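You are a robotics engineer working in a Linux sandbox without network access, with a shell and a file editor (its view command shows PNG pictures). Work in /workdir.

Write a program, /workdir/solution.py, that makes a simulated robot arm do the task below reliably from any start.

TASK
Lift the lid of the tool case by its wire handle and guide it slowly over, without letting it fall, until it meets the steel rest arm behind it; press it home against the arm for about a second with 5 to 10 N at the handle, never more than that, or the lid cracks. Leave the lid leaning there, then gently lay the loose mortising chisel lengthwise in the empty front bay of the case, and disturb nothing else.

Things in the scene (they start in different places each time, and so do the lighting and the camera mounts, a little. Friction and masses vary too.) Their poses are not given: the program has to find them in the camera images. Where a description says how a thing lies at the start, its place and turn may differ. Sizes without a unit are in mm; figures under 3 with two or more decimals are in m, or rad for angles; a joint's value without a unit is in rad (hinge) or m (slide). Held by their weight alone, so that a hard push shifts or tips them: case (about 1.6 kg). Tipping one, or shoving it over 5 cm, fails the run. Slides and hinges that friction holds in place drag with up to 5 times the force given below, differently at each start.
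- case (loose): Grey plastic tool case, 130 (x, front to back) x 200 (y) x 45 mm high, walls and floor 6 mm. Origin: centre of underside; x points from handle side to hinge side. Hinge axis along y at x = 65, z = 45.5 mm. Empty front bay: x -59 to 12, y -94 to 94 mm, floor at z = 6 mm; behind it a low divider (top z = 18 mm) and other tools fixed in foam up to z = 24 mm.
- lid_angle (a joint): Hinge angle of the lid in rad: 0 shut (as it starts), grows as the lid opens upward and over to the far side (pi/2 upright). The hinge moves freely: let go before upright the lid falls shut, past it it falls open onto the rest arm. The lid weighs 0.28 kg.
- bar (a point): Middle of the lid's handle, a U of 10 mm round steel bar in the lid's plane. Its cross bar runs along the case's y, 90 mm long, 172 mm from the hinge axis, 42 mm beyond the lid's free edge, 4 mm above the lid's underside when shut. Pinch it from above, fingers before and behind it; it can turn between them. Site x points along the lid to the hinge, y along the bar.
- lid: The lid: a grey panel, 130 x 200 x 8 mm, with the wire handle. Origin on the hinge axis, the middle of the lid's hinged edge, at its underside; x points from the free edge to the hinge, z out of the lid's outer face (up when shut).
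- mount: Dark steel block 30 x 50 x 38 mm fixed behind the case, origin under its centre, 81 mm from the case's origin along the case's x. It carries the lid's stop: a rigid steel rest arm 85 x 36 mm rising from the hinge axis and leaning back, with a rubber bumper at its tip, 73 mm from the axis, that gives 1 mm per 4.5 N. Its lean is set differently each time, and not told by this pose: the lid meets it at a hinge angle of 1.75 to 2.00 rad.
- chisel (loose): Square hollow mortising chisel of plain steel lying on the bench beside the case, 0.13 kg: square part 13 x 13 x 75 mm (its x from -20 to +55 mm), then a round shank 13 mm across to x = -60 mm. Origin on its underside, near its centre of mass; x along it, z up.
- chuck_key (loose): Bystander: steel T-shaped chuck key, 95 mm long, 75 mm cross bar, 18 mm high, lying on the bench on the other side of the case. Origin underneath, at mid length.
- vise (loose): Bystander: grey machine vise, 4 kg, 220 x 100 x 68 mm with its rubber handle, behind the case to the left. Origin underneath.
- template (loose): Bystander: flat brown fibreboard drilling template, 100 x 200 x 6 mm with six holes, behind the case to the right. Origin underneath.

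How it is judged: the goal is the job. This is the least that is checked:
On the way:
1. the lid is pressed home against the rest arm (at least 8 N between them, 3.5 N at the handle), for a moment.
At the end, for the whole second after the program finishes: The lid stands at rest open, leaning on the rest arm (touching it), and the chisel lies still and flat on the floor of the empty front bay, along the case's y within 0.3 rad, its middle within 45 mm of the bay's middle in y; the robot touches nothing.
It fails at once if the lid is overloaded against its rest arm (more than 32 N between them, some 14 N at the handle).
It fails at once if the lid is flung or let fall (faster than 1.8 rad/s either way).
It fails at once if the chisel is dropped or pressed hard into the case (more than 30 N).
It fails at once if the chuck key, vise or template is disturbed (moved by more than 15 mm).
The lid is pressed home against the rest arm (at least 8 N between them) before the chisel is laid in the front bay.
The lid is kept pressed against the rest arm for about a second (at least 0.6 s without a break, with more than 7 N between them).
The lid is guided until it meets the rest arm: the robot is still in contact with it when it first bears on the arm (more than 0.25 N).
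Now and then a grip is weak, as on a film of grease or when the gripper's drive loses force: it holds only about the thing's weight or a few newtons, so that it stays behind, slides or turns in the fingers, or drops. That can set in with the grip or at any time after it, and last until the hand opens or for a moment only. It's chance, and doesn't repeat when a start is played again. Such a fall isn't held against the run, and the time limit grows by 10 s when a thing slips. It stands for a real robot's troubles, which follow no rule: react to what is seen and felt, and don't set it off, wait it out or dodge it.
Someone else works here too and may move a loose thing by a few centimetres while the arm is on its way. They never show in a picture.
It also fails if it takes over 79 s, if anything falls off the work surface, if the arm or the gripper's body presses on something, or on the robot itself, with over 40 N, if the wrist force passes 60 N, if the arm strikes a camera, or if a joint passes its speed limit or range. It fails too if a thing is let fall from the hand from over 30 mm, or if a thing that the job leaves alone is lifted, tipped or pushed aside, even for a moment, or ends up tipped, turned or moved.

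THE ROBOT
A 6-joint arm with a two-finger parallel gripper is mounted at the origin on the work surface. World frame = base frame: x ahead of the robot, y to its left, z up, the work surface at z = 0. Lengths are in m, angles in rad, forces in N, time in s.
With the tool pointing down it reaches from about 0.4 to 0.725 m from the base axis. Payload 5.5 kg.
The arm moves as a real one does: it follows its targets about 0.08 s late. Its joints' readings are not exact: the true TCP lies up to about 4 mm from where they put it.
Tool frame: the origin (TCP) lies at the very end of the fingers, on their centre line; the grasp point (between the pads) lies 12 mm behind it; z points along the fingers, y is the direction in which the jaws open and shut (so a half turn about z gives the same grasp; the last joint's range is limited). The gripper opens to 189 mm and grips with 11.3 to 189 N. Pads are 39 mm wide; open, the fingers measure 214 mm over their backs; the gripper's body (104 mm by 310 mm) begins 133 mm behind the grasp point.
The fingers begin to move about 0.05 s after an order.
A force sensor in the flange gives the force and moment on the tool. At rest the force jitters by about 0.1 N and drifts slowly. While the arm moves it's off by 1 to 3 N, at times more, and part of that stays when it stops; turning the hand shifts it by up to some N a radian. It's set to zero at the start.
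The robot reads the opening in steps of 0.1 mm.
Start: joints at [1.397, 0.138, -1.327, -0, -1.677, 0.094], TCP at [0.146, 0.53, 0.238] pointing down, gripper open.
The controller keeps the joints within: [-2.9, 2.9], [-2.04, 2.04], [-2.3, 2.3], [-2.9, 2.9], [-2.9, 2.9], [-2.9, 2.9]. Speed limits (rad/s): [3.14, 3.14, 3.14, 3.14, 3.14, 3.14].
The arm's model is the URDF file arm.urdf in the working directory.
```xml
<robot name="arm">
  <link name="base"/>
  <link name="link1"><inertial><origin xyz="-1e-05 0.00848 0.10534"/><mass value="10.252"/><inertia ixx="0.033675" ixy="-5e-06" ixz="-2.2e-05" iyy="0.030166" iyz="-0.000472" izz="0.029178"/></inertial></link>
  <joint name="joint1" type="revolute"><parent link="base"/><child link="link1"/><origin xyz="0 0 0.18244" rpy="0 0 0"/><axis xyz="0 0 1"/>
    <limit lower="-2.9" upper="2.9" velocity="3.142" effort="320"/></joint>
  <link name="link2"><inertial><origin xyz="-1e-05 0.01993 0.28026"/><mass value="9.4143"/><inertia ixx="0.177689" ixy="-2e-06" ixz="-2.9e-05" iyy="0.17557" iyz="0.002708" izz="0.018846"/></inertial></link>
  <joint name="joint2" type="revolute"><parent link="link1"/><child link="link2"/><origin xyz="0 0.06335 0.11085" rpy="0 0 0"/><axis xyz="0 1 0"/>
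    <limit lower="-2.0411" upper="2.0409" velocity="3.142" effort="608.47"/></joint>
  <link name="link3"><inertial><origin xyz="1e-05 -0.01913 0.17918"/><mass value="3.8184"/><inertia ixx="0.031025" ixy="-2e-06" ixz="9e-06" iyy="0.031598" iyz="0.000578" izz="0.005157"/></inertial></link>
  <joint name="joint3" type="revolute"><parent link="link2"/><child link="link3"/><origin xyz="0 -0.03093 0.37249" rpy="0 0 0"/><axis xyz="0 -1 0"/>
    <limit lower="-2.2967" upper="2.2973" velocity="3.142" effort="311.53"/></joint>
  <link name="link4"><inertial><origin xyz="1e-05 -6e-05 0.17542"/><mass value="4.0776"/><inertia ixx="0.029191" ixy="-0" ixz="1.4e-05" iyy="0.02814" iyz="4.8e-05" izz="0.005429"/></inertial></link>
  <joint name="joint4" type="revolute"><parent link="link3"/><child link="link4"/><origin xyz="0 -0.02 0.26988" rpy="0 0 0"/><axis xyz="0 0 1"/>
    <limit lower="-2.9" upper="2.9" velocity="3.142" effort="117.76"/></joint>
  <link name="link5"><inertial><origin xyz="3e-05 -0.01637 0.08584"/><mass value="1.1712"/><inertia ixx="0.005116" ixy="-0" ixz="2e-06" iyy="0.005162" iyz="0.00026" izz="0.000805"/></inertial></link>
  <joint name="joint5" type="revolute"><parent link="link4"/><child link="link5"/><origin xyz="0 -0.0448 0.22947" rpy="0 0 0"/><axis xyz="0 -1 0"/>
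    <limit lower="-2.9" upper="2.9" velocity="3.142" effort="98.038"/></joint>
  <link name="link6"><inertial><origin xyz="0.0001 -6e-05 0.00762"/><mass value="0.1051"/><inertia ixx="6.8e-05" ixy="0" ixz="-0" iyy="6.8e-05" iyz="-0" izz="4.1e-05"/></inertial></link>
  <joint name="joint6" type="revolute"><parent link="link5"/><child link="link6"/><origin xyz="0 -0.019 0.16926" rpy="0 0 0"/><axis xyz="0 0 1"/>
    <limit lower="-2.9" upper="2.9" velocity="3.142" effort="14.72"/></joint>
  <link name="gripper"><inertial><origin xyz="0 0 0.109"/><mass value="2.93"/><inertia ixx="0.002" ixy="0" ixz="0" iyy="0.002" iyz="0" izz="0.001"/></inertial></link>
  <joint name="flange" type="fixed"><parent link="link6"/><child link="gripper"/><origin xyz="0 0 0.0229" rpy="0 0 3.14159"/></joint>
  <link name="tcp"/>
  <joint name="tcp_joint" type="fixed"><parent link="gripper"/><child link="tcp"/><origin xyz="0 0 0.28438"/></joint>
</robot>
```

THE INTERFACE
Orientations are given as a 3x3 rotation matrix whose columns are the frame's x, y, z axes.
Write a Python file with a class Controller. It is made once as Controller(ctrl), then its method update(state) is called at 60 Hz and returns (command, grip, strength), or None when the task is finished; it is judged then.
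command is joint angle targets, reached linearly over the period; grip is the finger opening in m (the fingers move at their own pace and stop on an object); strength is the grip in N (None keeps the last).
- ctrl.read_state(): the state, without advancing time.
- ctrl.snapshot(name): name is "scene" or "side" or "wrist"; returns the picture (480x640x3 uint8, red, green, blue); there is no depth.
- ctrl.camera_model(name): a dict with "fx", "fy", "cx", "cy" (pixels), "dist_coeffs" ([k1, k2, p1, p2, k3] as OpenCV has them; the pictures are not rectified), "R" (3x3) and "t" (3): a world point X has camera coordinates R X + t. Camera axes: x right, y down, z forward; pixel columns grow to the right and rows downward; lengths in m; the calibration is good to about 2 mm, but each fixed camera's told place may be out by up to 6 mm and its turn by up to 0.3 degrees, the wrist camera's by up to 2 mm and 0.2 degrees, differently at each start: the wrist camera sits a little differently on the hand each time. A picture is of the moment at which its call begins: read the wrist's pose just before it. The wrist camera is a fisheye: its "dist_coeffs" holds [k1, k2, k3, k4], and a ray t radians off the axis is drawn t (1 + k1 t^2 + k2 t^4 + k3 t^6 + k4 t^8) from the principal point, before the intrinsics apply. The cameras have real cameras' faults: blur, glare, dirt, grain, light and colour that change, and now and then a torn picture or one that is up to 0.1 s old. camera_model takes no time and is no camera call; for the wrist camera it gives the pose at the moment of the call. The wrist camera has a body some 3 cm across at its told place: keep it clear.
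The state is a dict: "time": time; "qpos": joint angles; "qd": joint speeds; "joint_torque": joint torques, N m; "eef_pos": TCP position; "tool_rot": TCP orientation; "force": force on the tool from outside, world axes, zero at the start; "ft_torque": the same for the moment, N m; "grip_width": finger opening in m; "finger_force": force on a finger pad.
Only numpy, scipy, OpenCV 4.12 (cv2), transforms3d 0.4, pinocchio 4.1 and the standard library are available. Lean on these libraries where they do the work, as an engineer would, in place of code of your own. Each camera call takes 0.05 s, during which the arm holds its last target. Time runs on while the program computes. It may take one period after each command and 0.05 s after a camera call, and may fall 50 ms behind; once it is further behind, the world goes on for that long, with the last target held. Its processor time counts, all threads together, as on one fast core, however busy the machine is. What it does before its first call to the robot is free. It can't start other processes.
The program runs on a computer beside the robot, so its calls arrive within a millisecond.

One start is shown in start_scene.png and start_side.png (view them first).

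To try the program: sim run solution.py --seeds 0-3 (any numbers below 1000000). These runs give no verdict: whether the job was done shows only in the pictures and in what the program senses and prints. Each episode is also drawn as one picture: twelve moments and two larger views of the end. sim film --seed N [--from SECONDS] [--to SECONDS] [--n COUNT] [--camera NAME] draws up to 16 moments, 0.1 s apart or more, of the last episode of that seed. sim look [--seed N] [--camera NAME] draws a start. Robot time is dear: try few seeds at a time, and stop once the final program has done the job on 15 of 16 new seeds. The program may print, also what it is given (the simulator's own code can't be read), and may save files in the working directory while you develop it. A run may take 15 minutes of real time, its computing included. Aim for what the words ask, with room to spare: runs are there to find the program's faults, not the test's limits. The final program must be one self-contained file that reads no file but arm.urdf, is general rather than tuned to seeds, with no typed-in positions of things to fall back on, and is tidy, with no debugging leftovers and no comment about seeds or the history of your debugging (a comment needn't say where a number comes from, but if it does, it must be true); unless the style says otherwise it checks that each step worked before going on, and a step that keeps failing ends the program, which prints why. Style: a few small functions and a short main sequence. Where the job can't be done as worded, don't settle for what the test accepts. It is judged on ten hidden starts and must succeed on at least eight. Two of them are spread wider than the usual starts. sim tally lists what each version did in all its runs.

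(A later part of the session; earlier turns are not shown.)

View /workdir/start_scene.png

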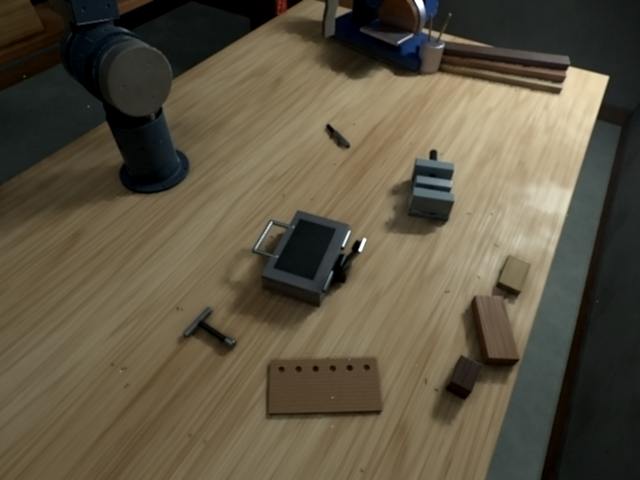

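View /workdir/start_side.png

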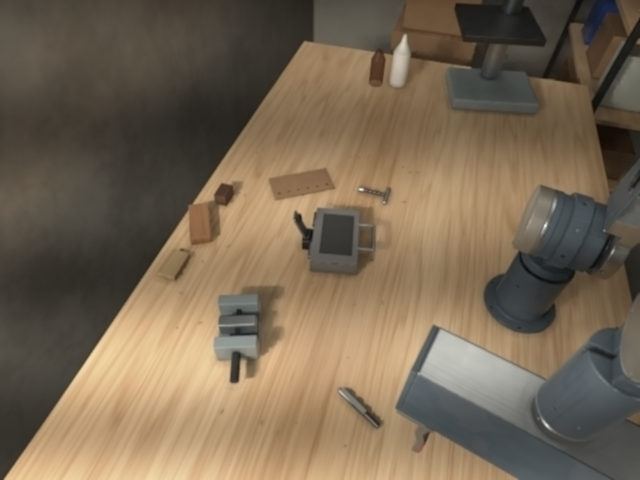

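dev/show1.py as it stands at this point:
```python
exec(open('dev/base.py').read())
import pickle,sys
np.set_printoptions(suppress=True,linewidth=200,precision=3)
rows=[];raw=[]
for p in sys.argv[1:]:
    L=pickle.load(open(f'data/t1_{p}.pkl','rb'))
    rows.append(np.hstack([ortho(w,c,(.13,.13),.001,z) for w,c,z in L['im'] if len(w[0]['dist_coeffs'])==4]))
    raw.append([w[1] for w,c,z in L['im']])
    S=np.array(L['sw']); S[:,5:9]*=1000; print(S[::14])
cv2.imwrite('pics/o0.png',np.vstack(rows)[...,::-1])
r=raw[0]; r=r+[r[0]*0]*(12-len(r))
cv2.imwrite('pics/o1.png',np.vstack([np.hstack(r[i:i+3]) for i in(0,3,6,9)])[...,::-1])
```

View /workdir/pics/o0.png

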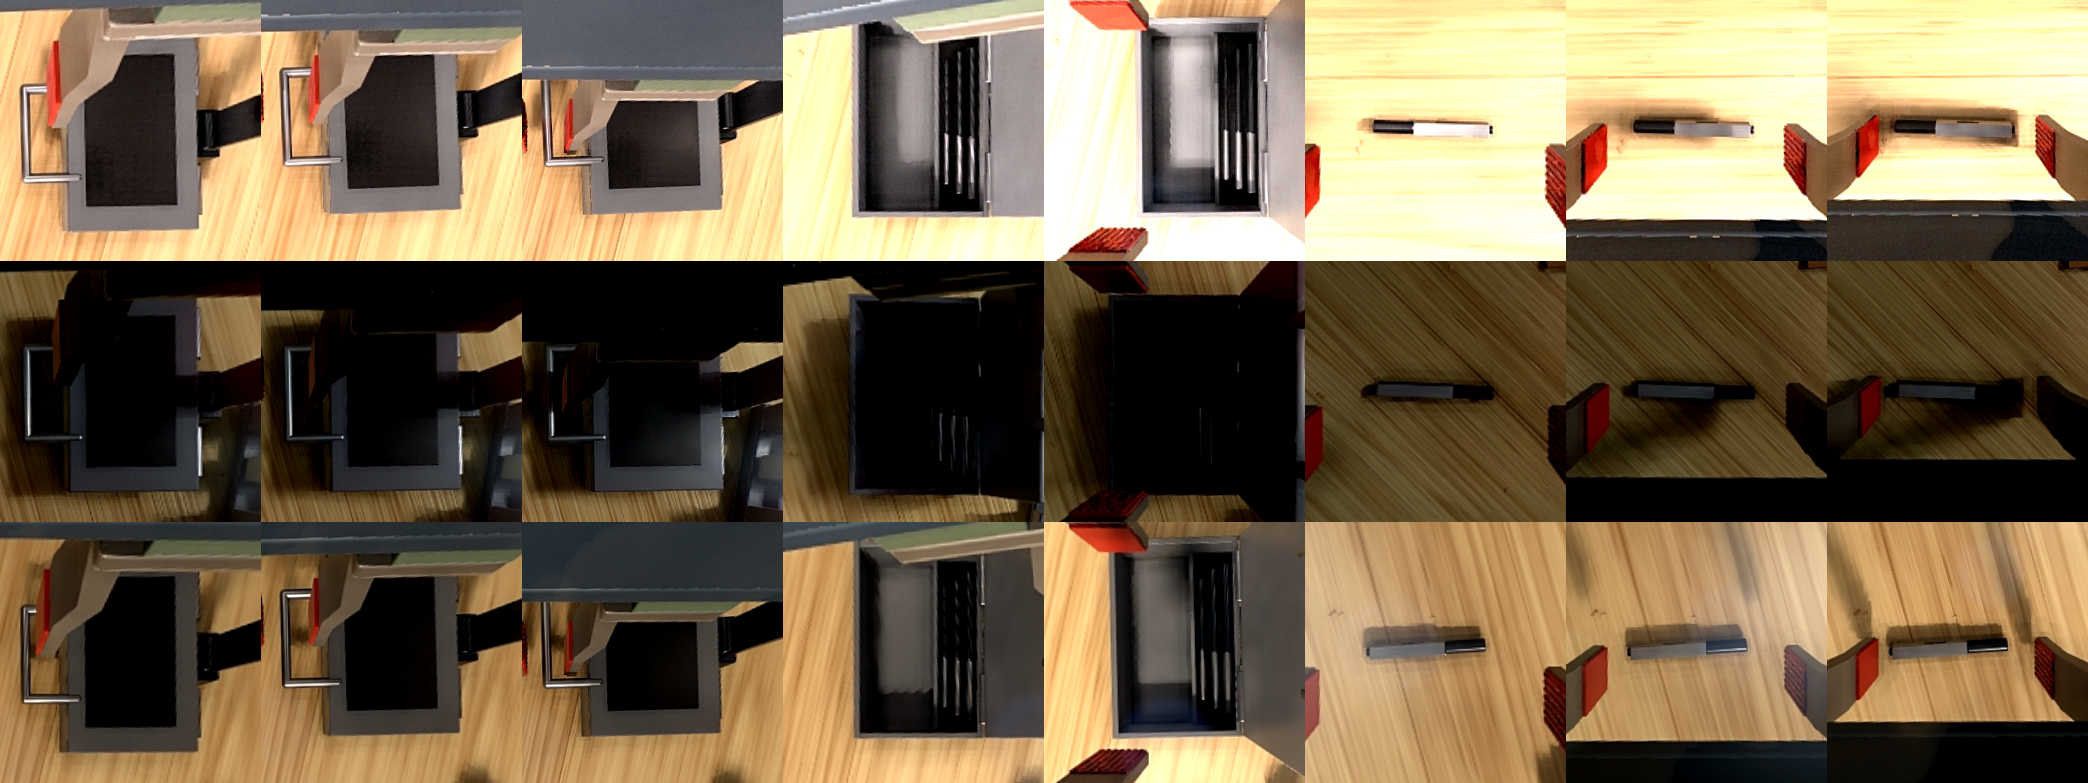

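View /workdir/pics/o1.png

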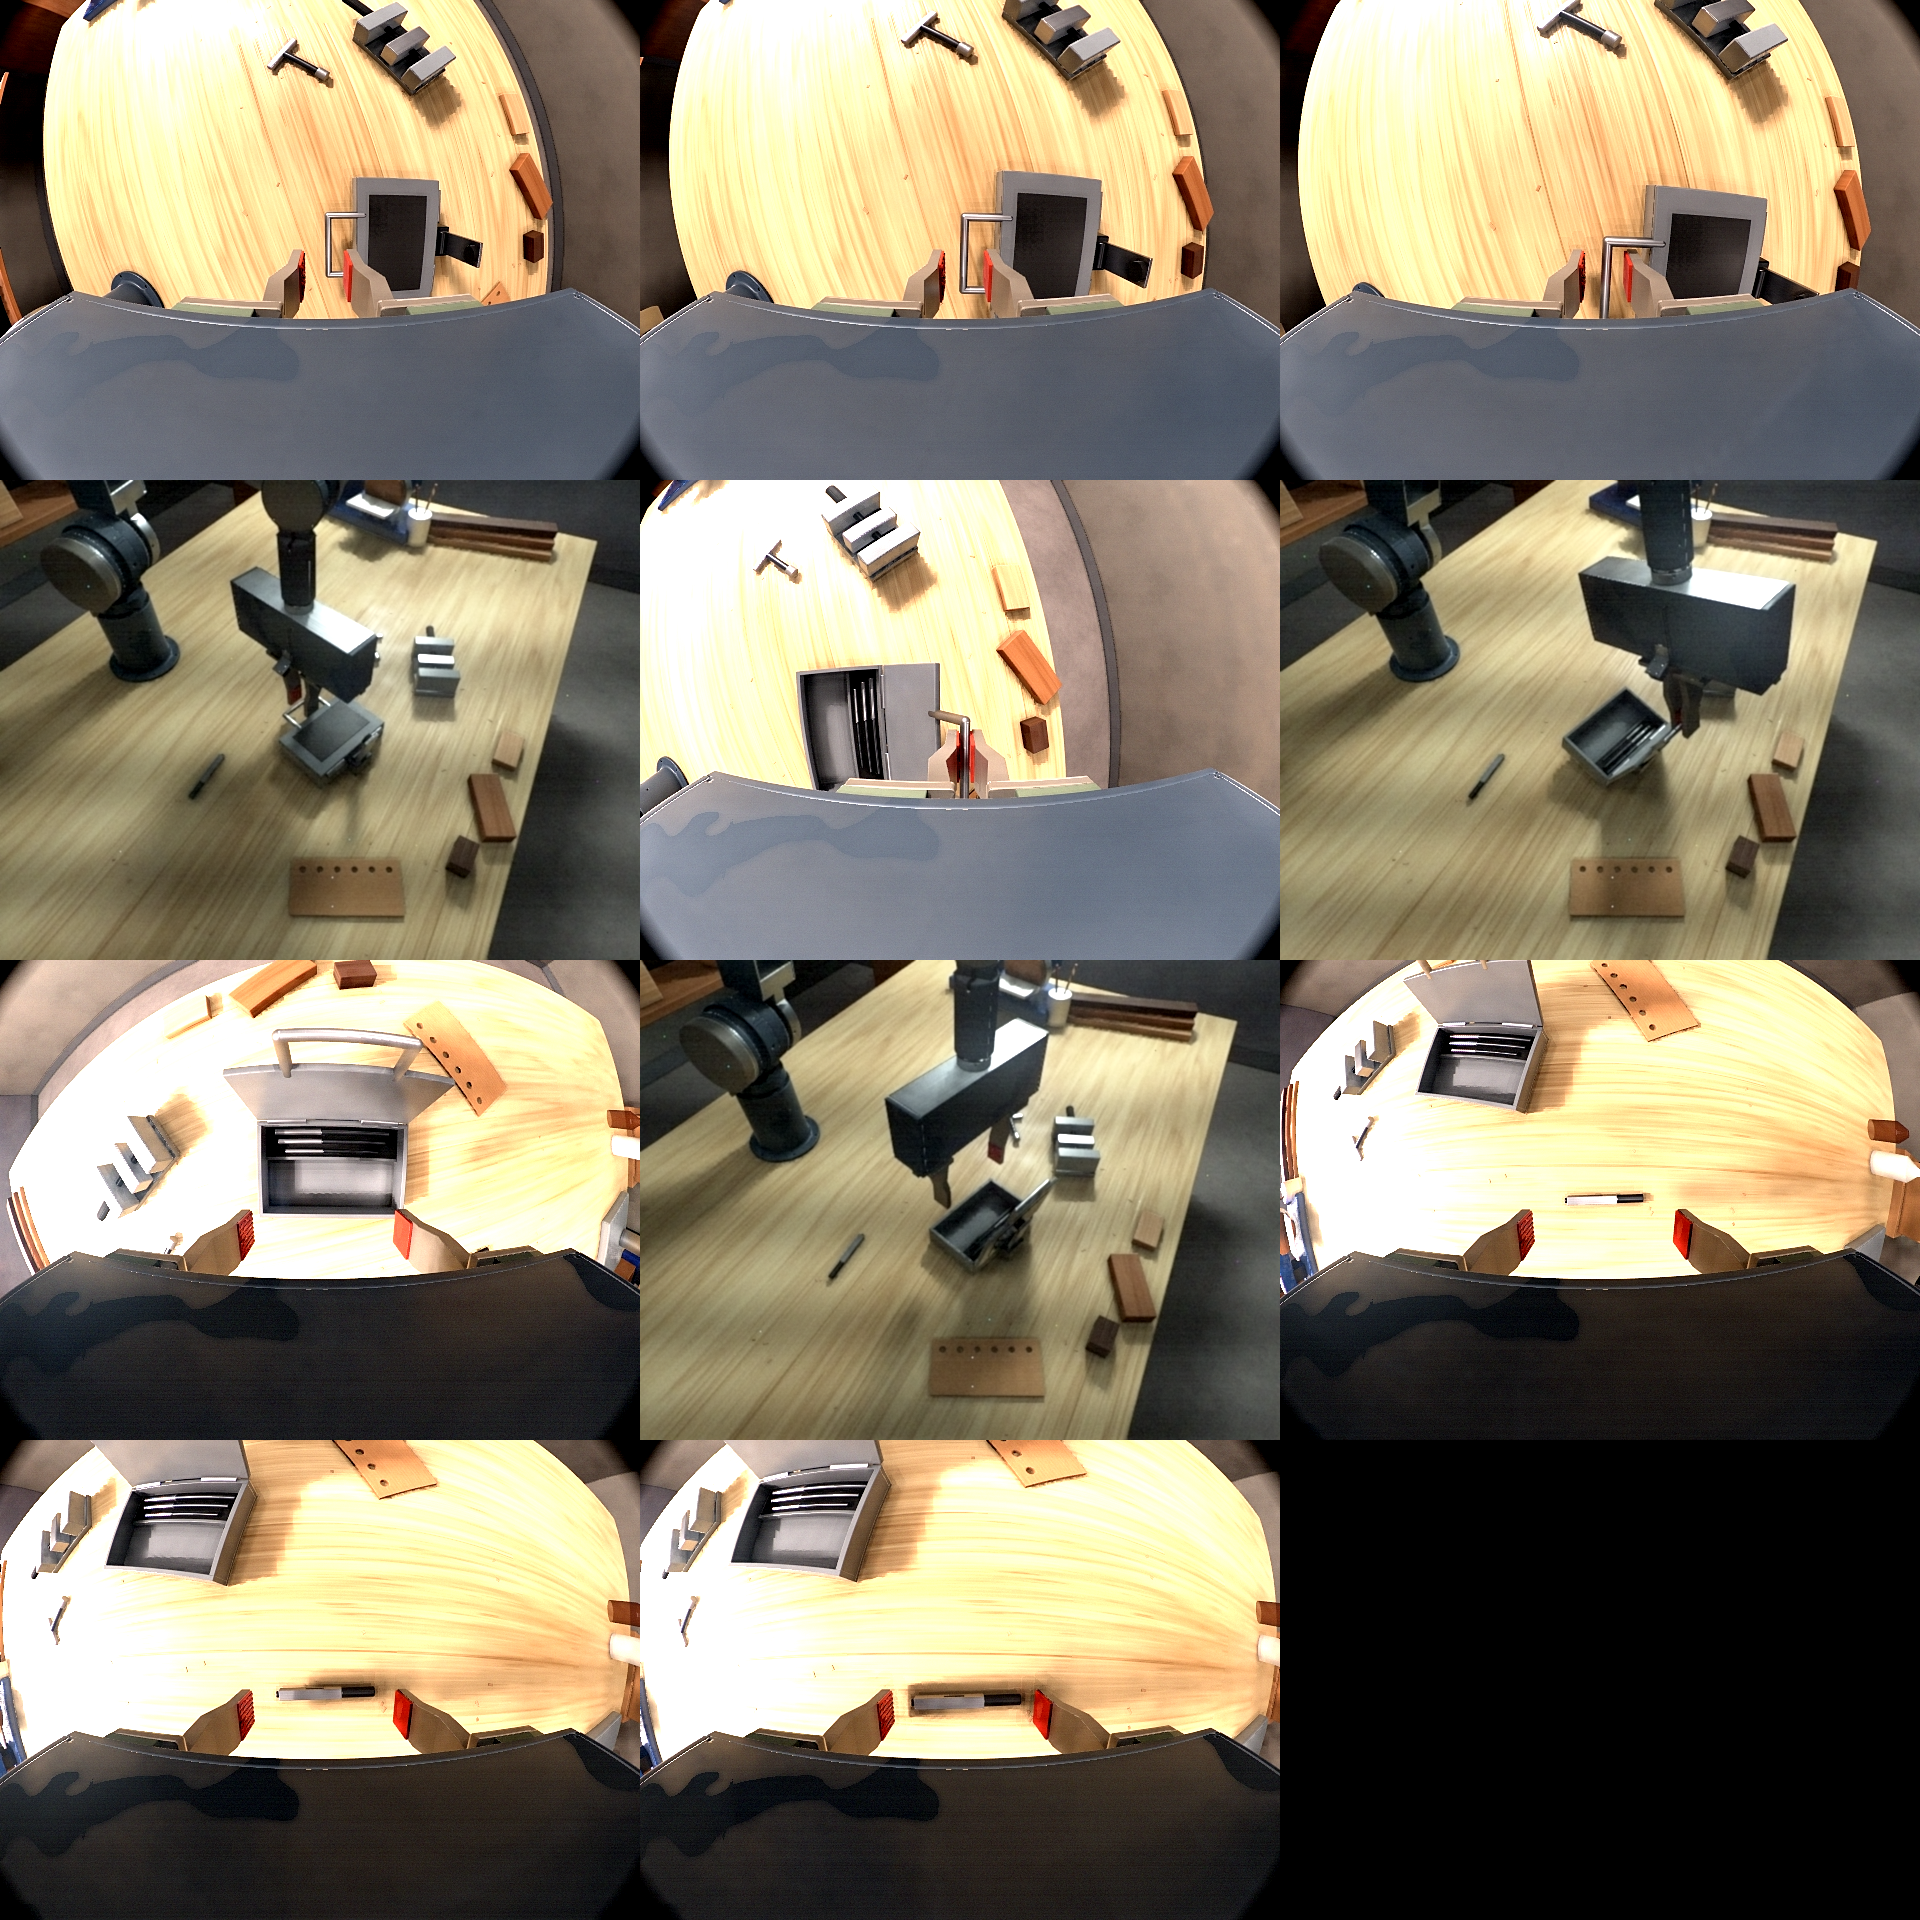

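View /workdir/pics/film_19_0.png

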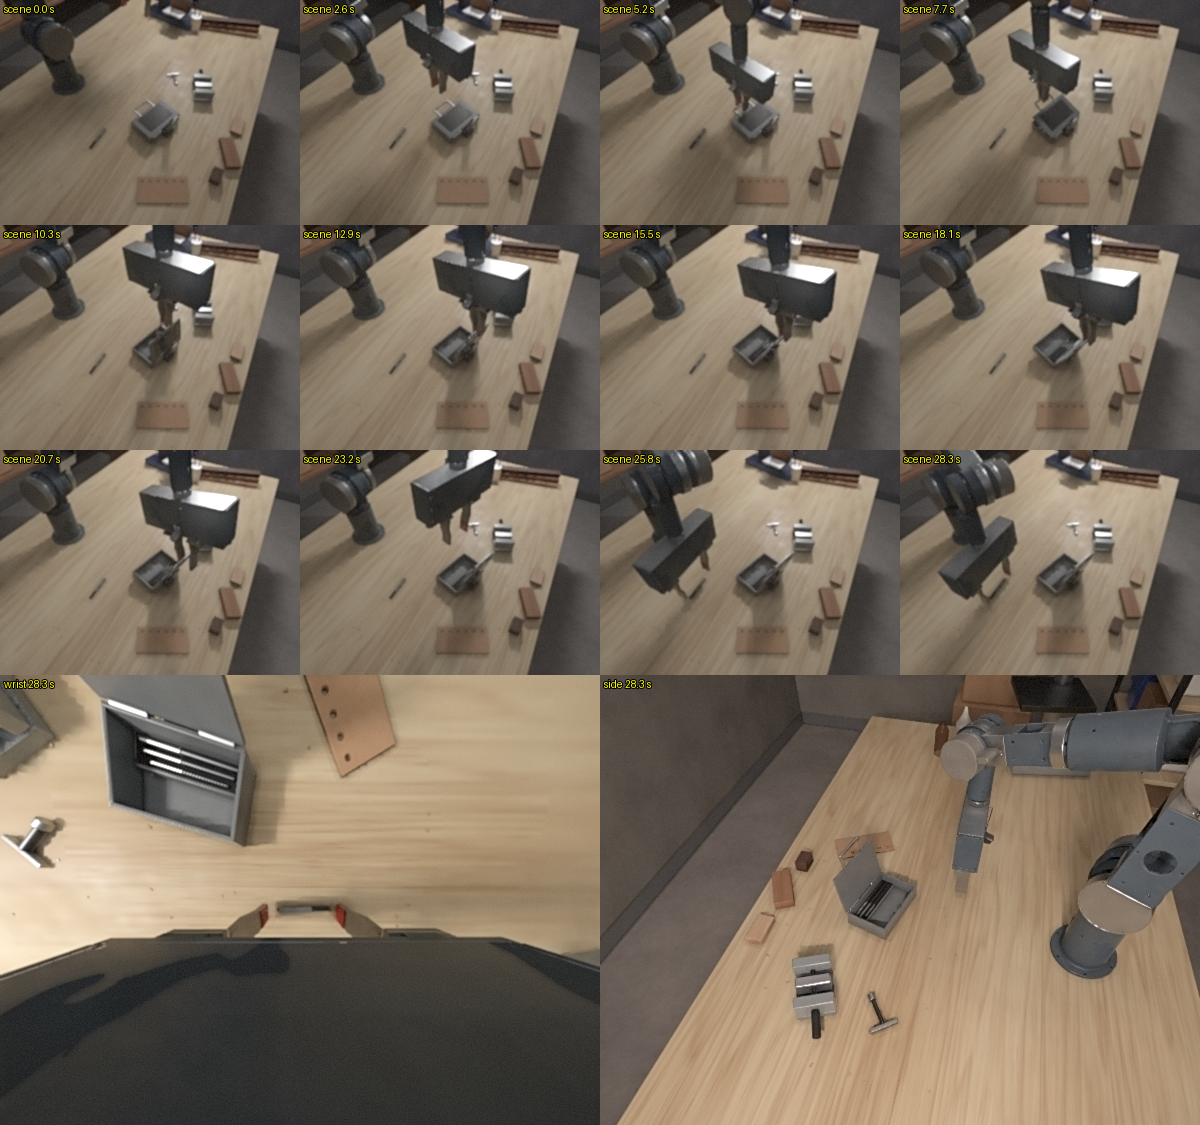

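```bash
cd /workdir; sim film --seed 0 --from 13 --to 21.5 --n 6 --camera side; python3 - <<'E'
exec(open('dev/base.py').read())
import pickle
rows=[]
for p in (5189,5190,5193):
    L=pickle.load(open(f'data/t1_{p}.pkl','rb'))
    o=[]
    c=L['im'][0][1]
    for i in (3,5,7):
        w=L['im'][i][0]; u=project(w[0],at(c,.03,0,.06)).astype(int)
        o.append(cv2.resize(w[1][u[1]-80:u[1]+80,u[0]-80:u[0]+80],None,fx=2.5,fy=2.5,interpolation=2))
    for i in (4,6):
        im=ortho(L['im'][i][0],c,(.1,.1),.0005*1.3,.045); im=ortho(L['im'][i][0],c,(.13,.13),.00065,.045)[:400,:400]
        im=(255*(im/255)**.6).astype('u1')
        cv2.rectangle(im,(100,46),(300,354),(0,255,0),1); o.append(im)
    rows.append(np.hstack(o))
cv2.imwrite('pics/o0.png',np.vstack(rows)[...,::-1])
E
```

View /workdir/pics/o0.png

```text
picture: /workdir/pics/part_0_0.png
```

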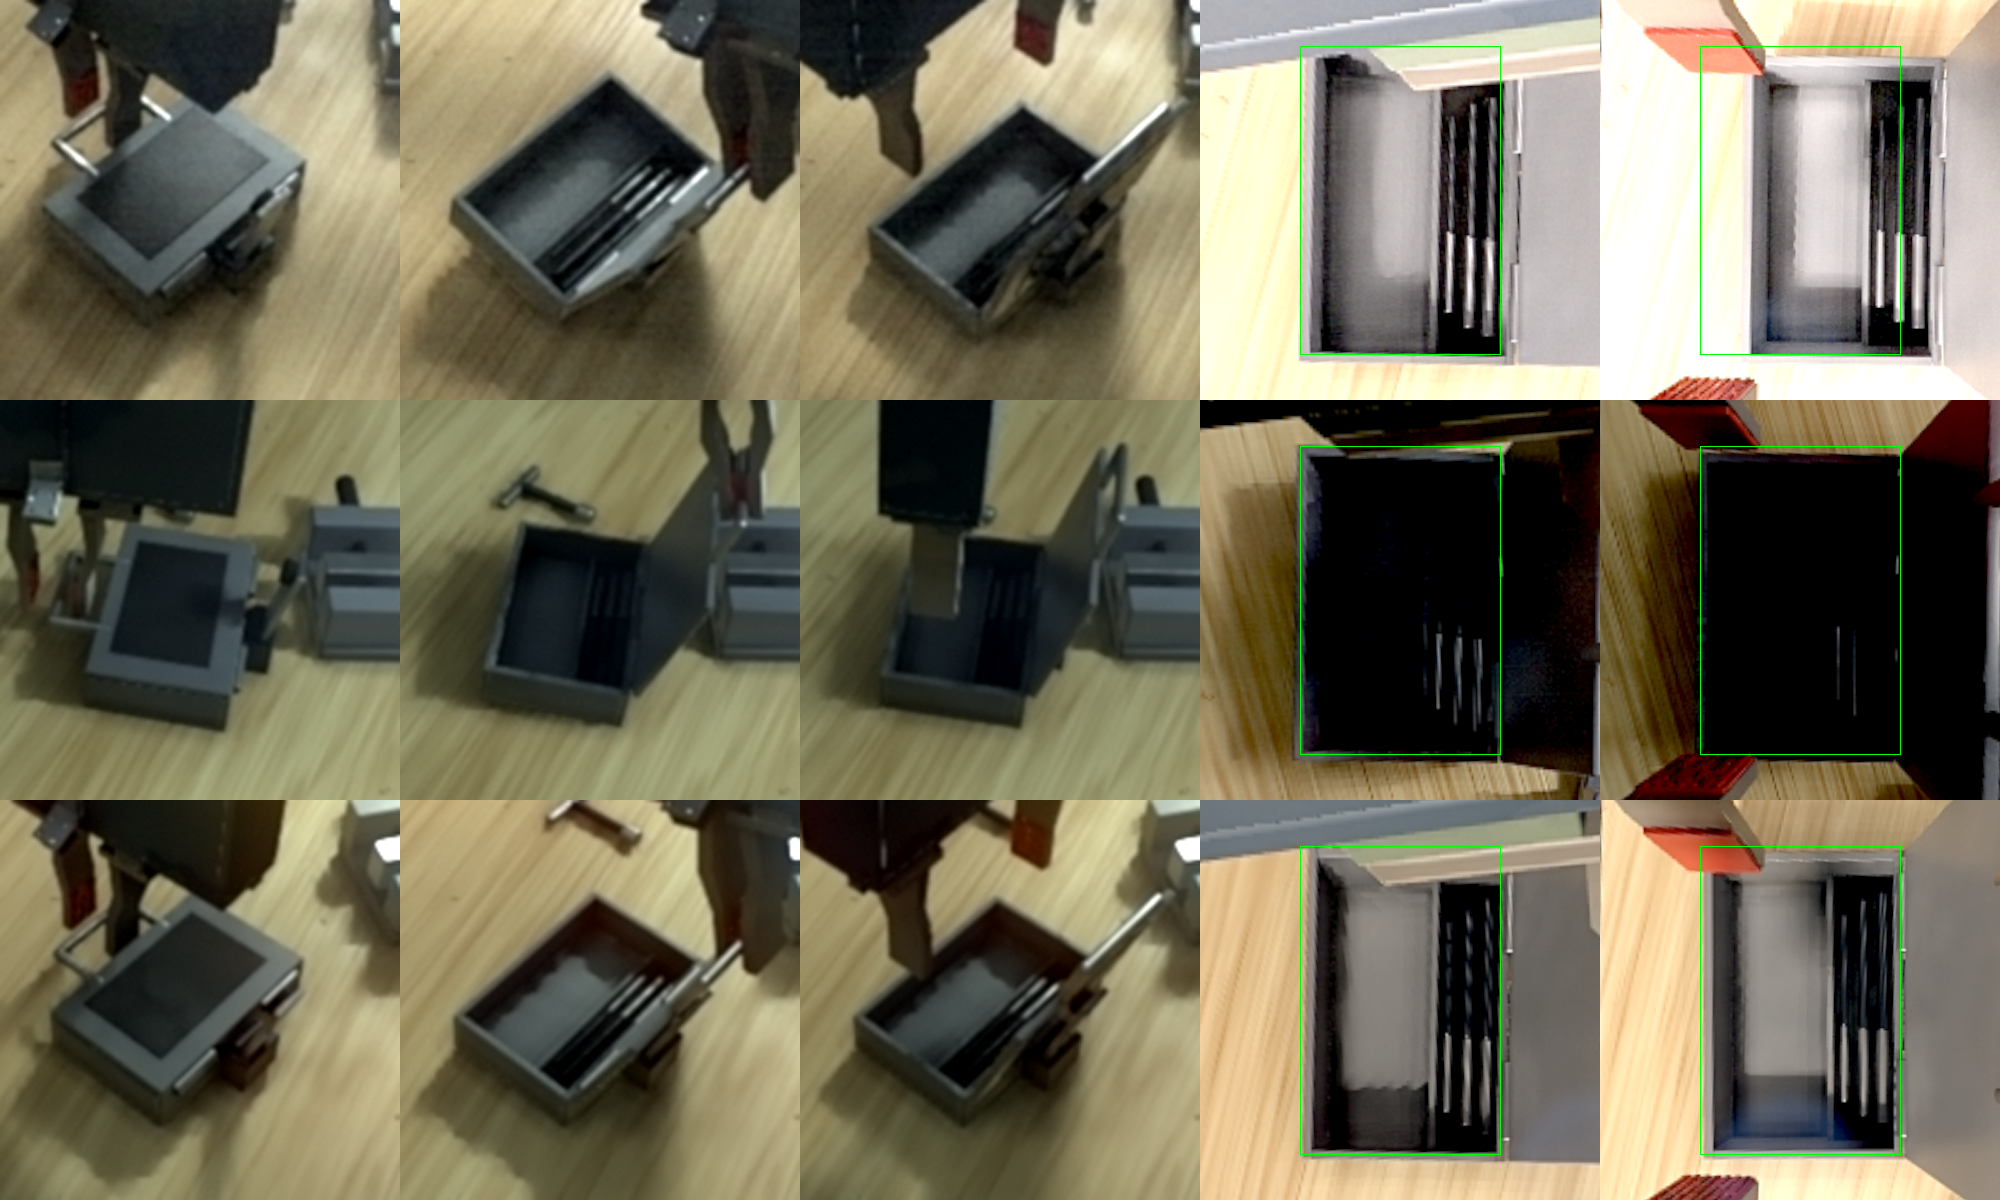

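```bash
cd /workdir; cat > dev/plot.py <<'E'
import numpy as np, cv2
def plot(t,series,lo,hi,W=1800,H=300,step=None,title=''):
    im=np.full((H,W,3),255,'u1'); X=(t-t[0])/(t[-1]-t[0])*(W-1); Y=lambda v:(H-1)*(hi-np.clip(v,lo,hi))/(hi-lo)
    for g in np.arange(lo,hi+1e-9,step or (hi-lo)/10):
        cv2.line(im,(0,int(Y(g))),(W,int(Y(g))),(220,)*3); cv2.putText(im,f'{g:.3g}',(2,int(Y(g))),0,.35,(0,0,0))
    for s in np.arange(np.ceil(t[0]),t[-1]):
        x=int((s-t[0])/(t[-1]-t[0])*(W-1)); cv2.line(im,(x,0),(x,H),(220,)*3); cv2.putText(im,f'{s:.0f}',(x,H-3),0,.35,(0,0,0))
    for v,c in zip(series,[(0,0,255),(0,160,0),(255,0,0),(0,0,0),(200,0,200),(0,160,220)]):
        cv2.polylines(im,[np.c_[X,Y(np.asarray(v))].astype('i4')],False,c,1,16)
    cv2.putText(im,title,(60,15),0,.5,(0,0,0))
    return im
E
python3 - <<'E'
exec(open('dev/plot.py').read())
import pickle
o=[]
for p in (5189,5190,5193):
    S=np.array(pickle.load(open(f'data/t1_{p}.pkl','rb'))['st'])
    o.append(plot(S[:,0],S[:,1:4].T,-10,10,H=400))
    o.append(plot(S[1:,0],np.diff(S[:,4:7],axis=0).T*60,-.1,.1,H=150,step=.05))
cv2.imwrite('pics/o0.png',np.vstack(o))
E
```

View /workdir/pics/o0.png

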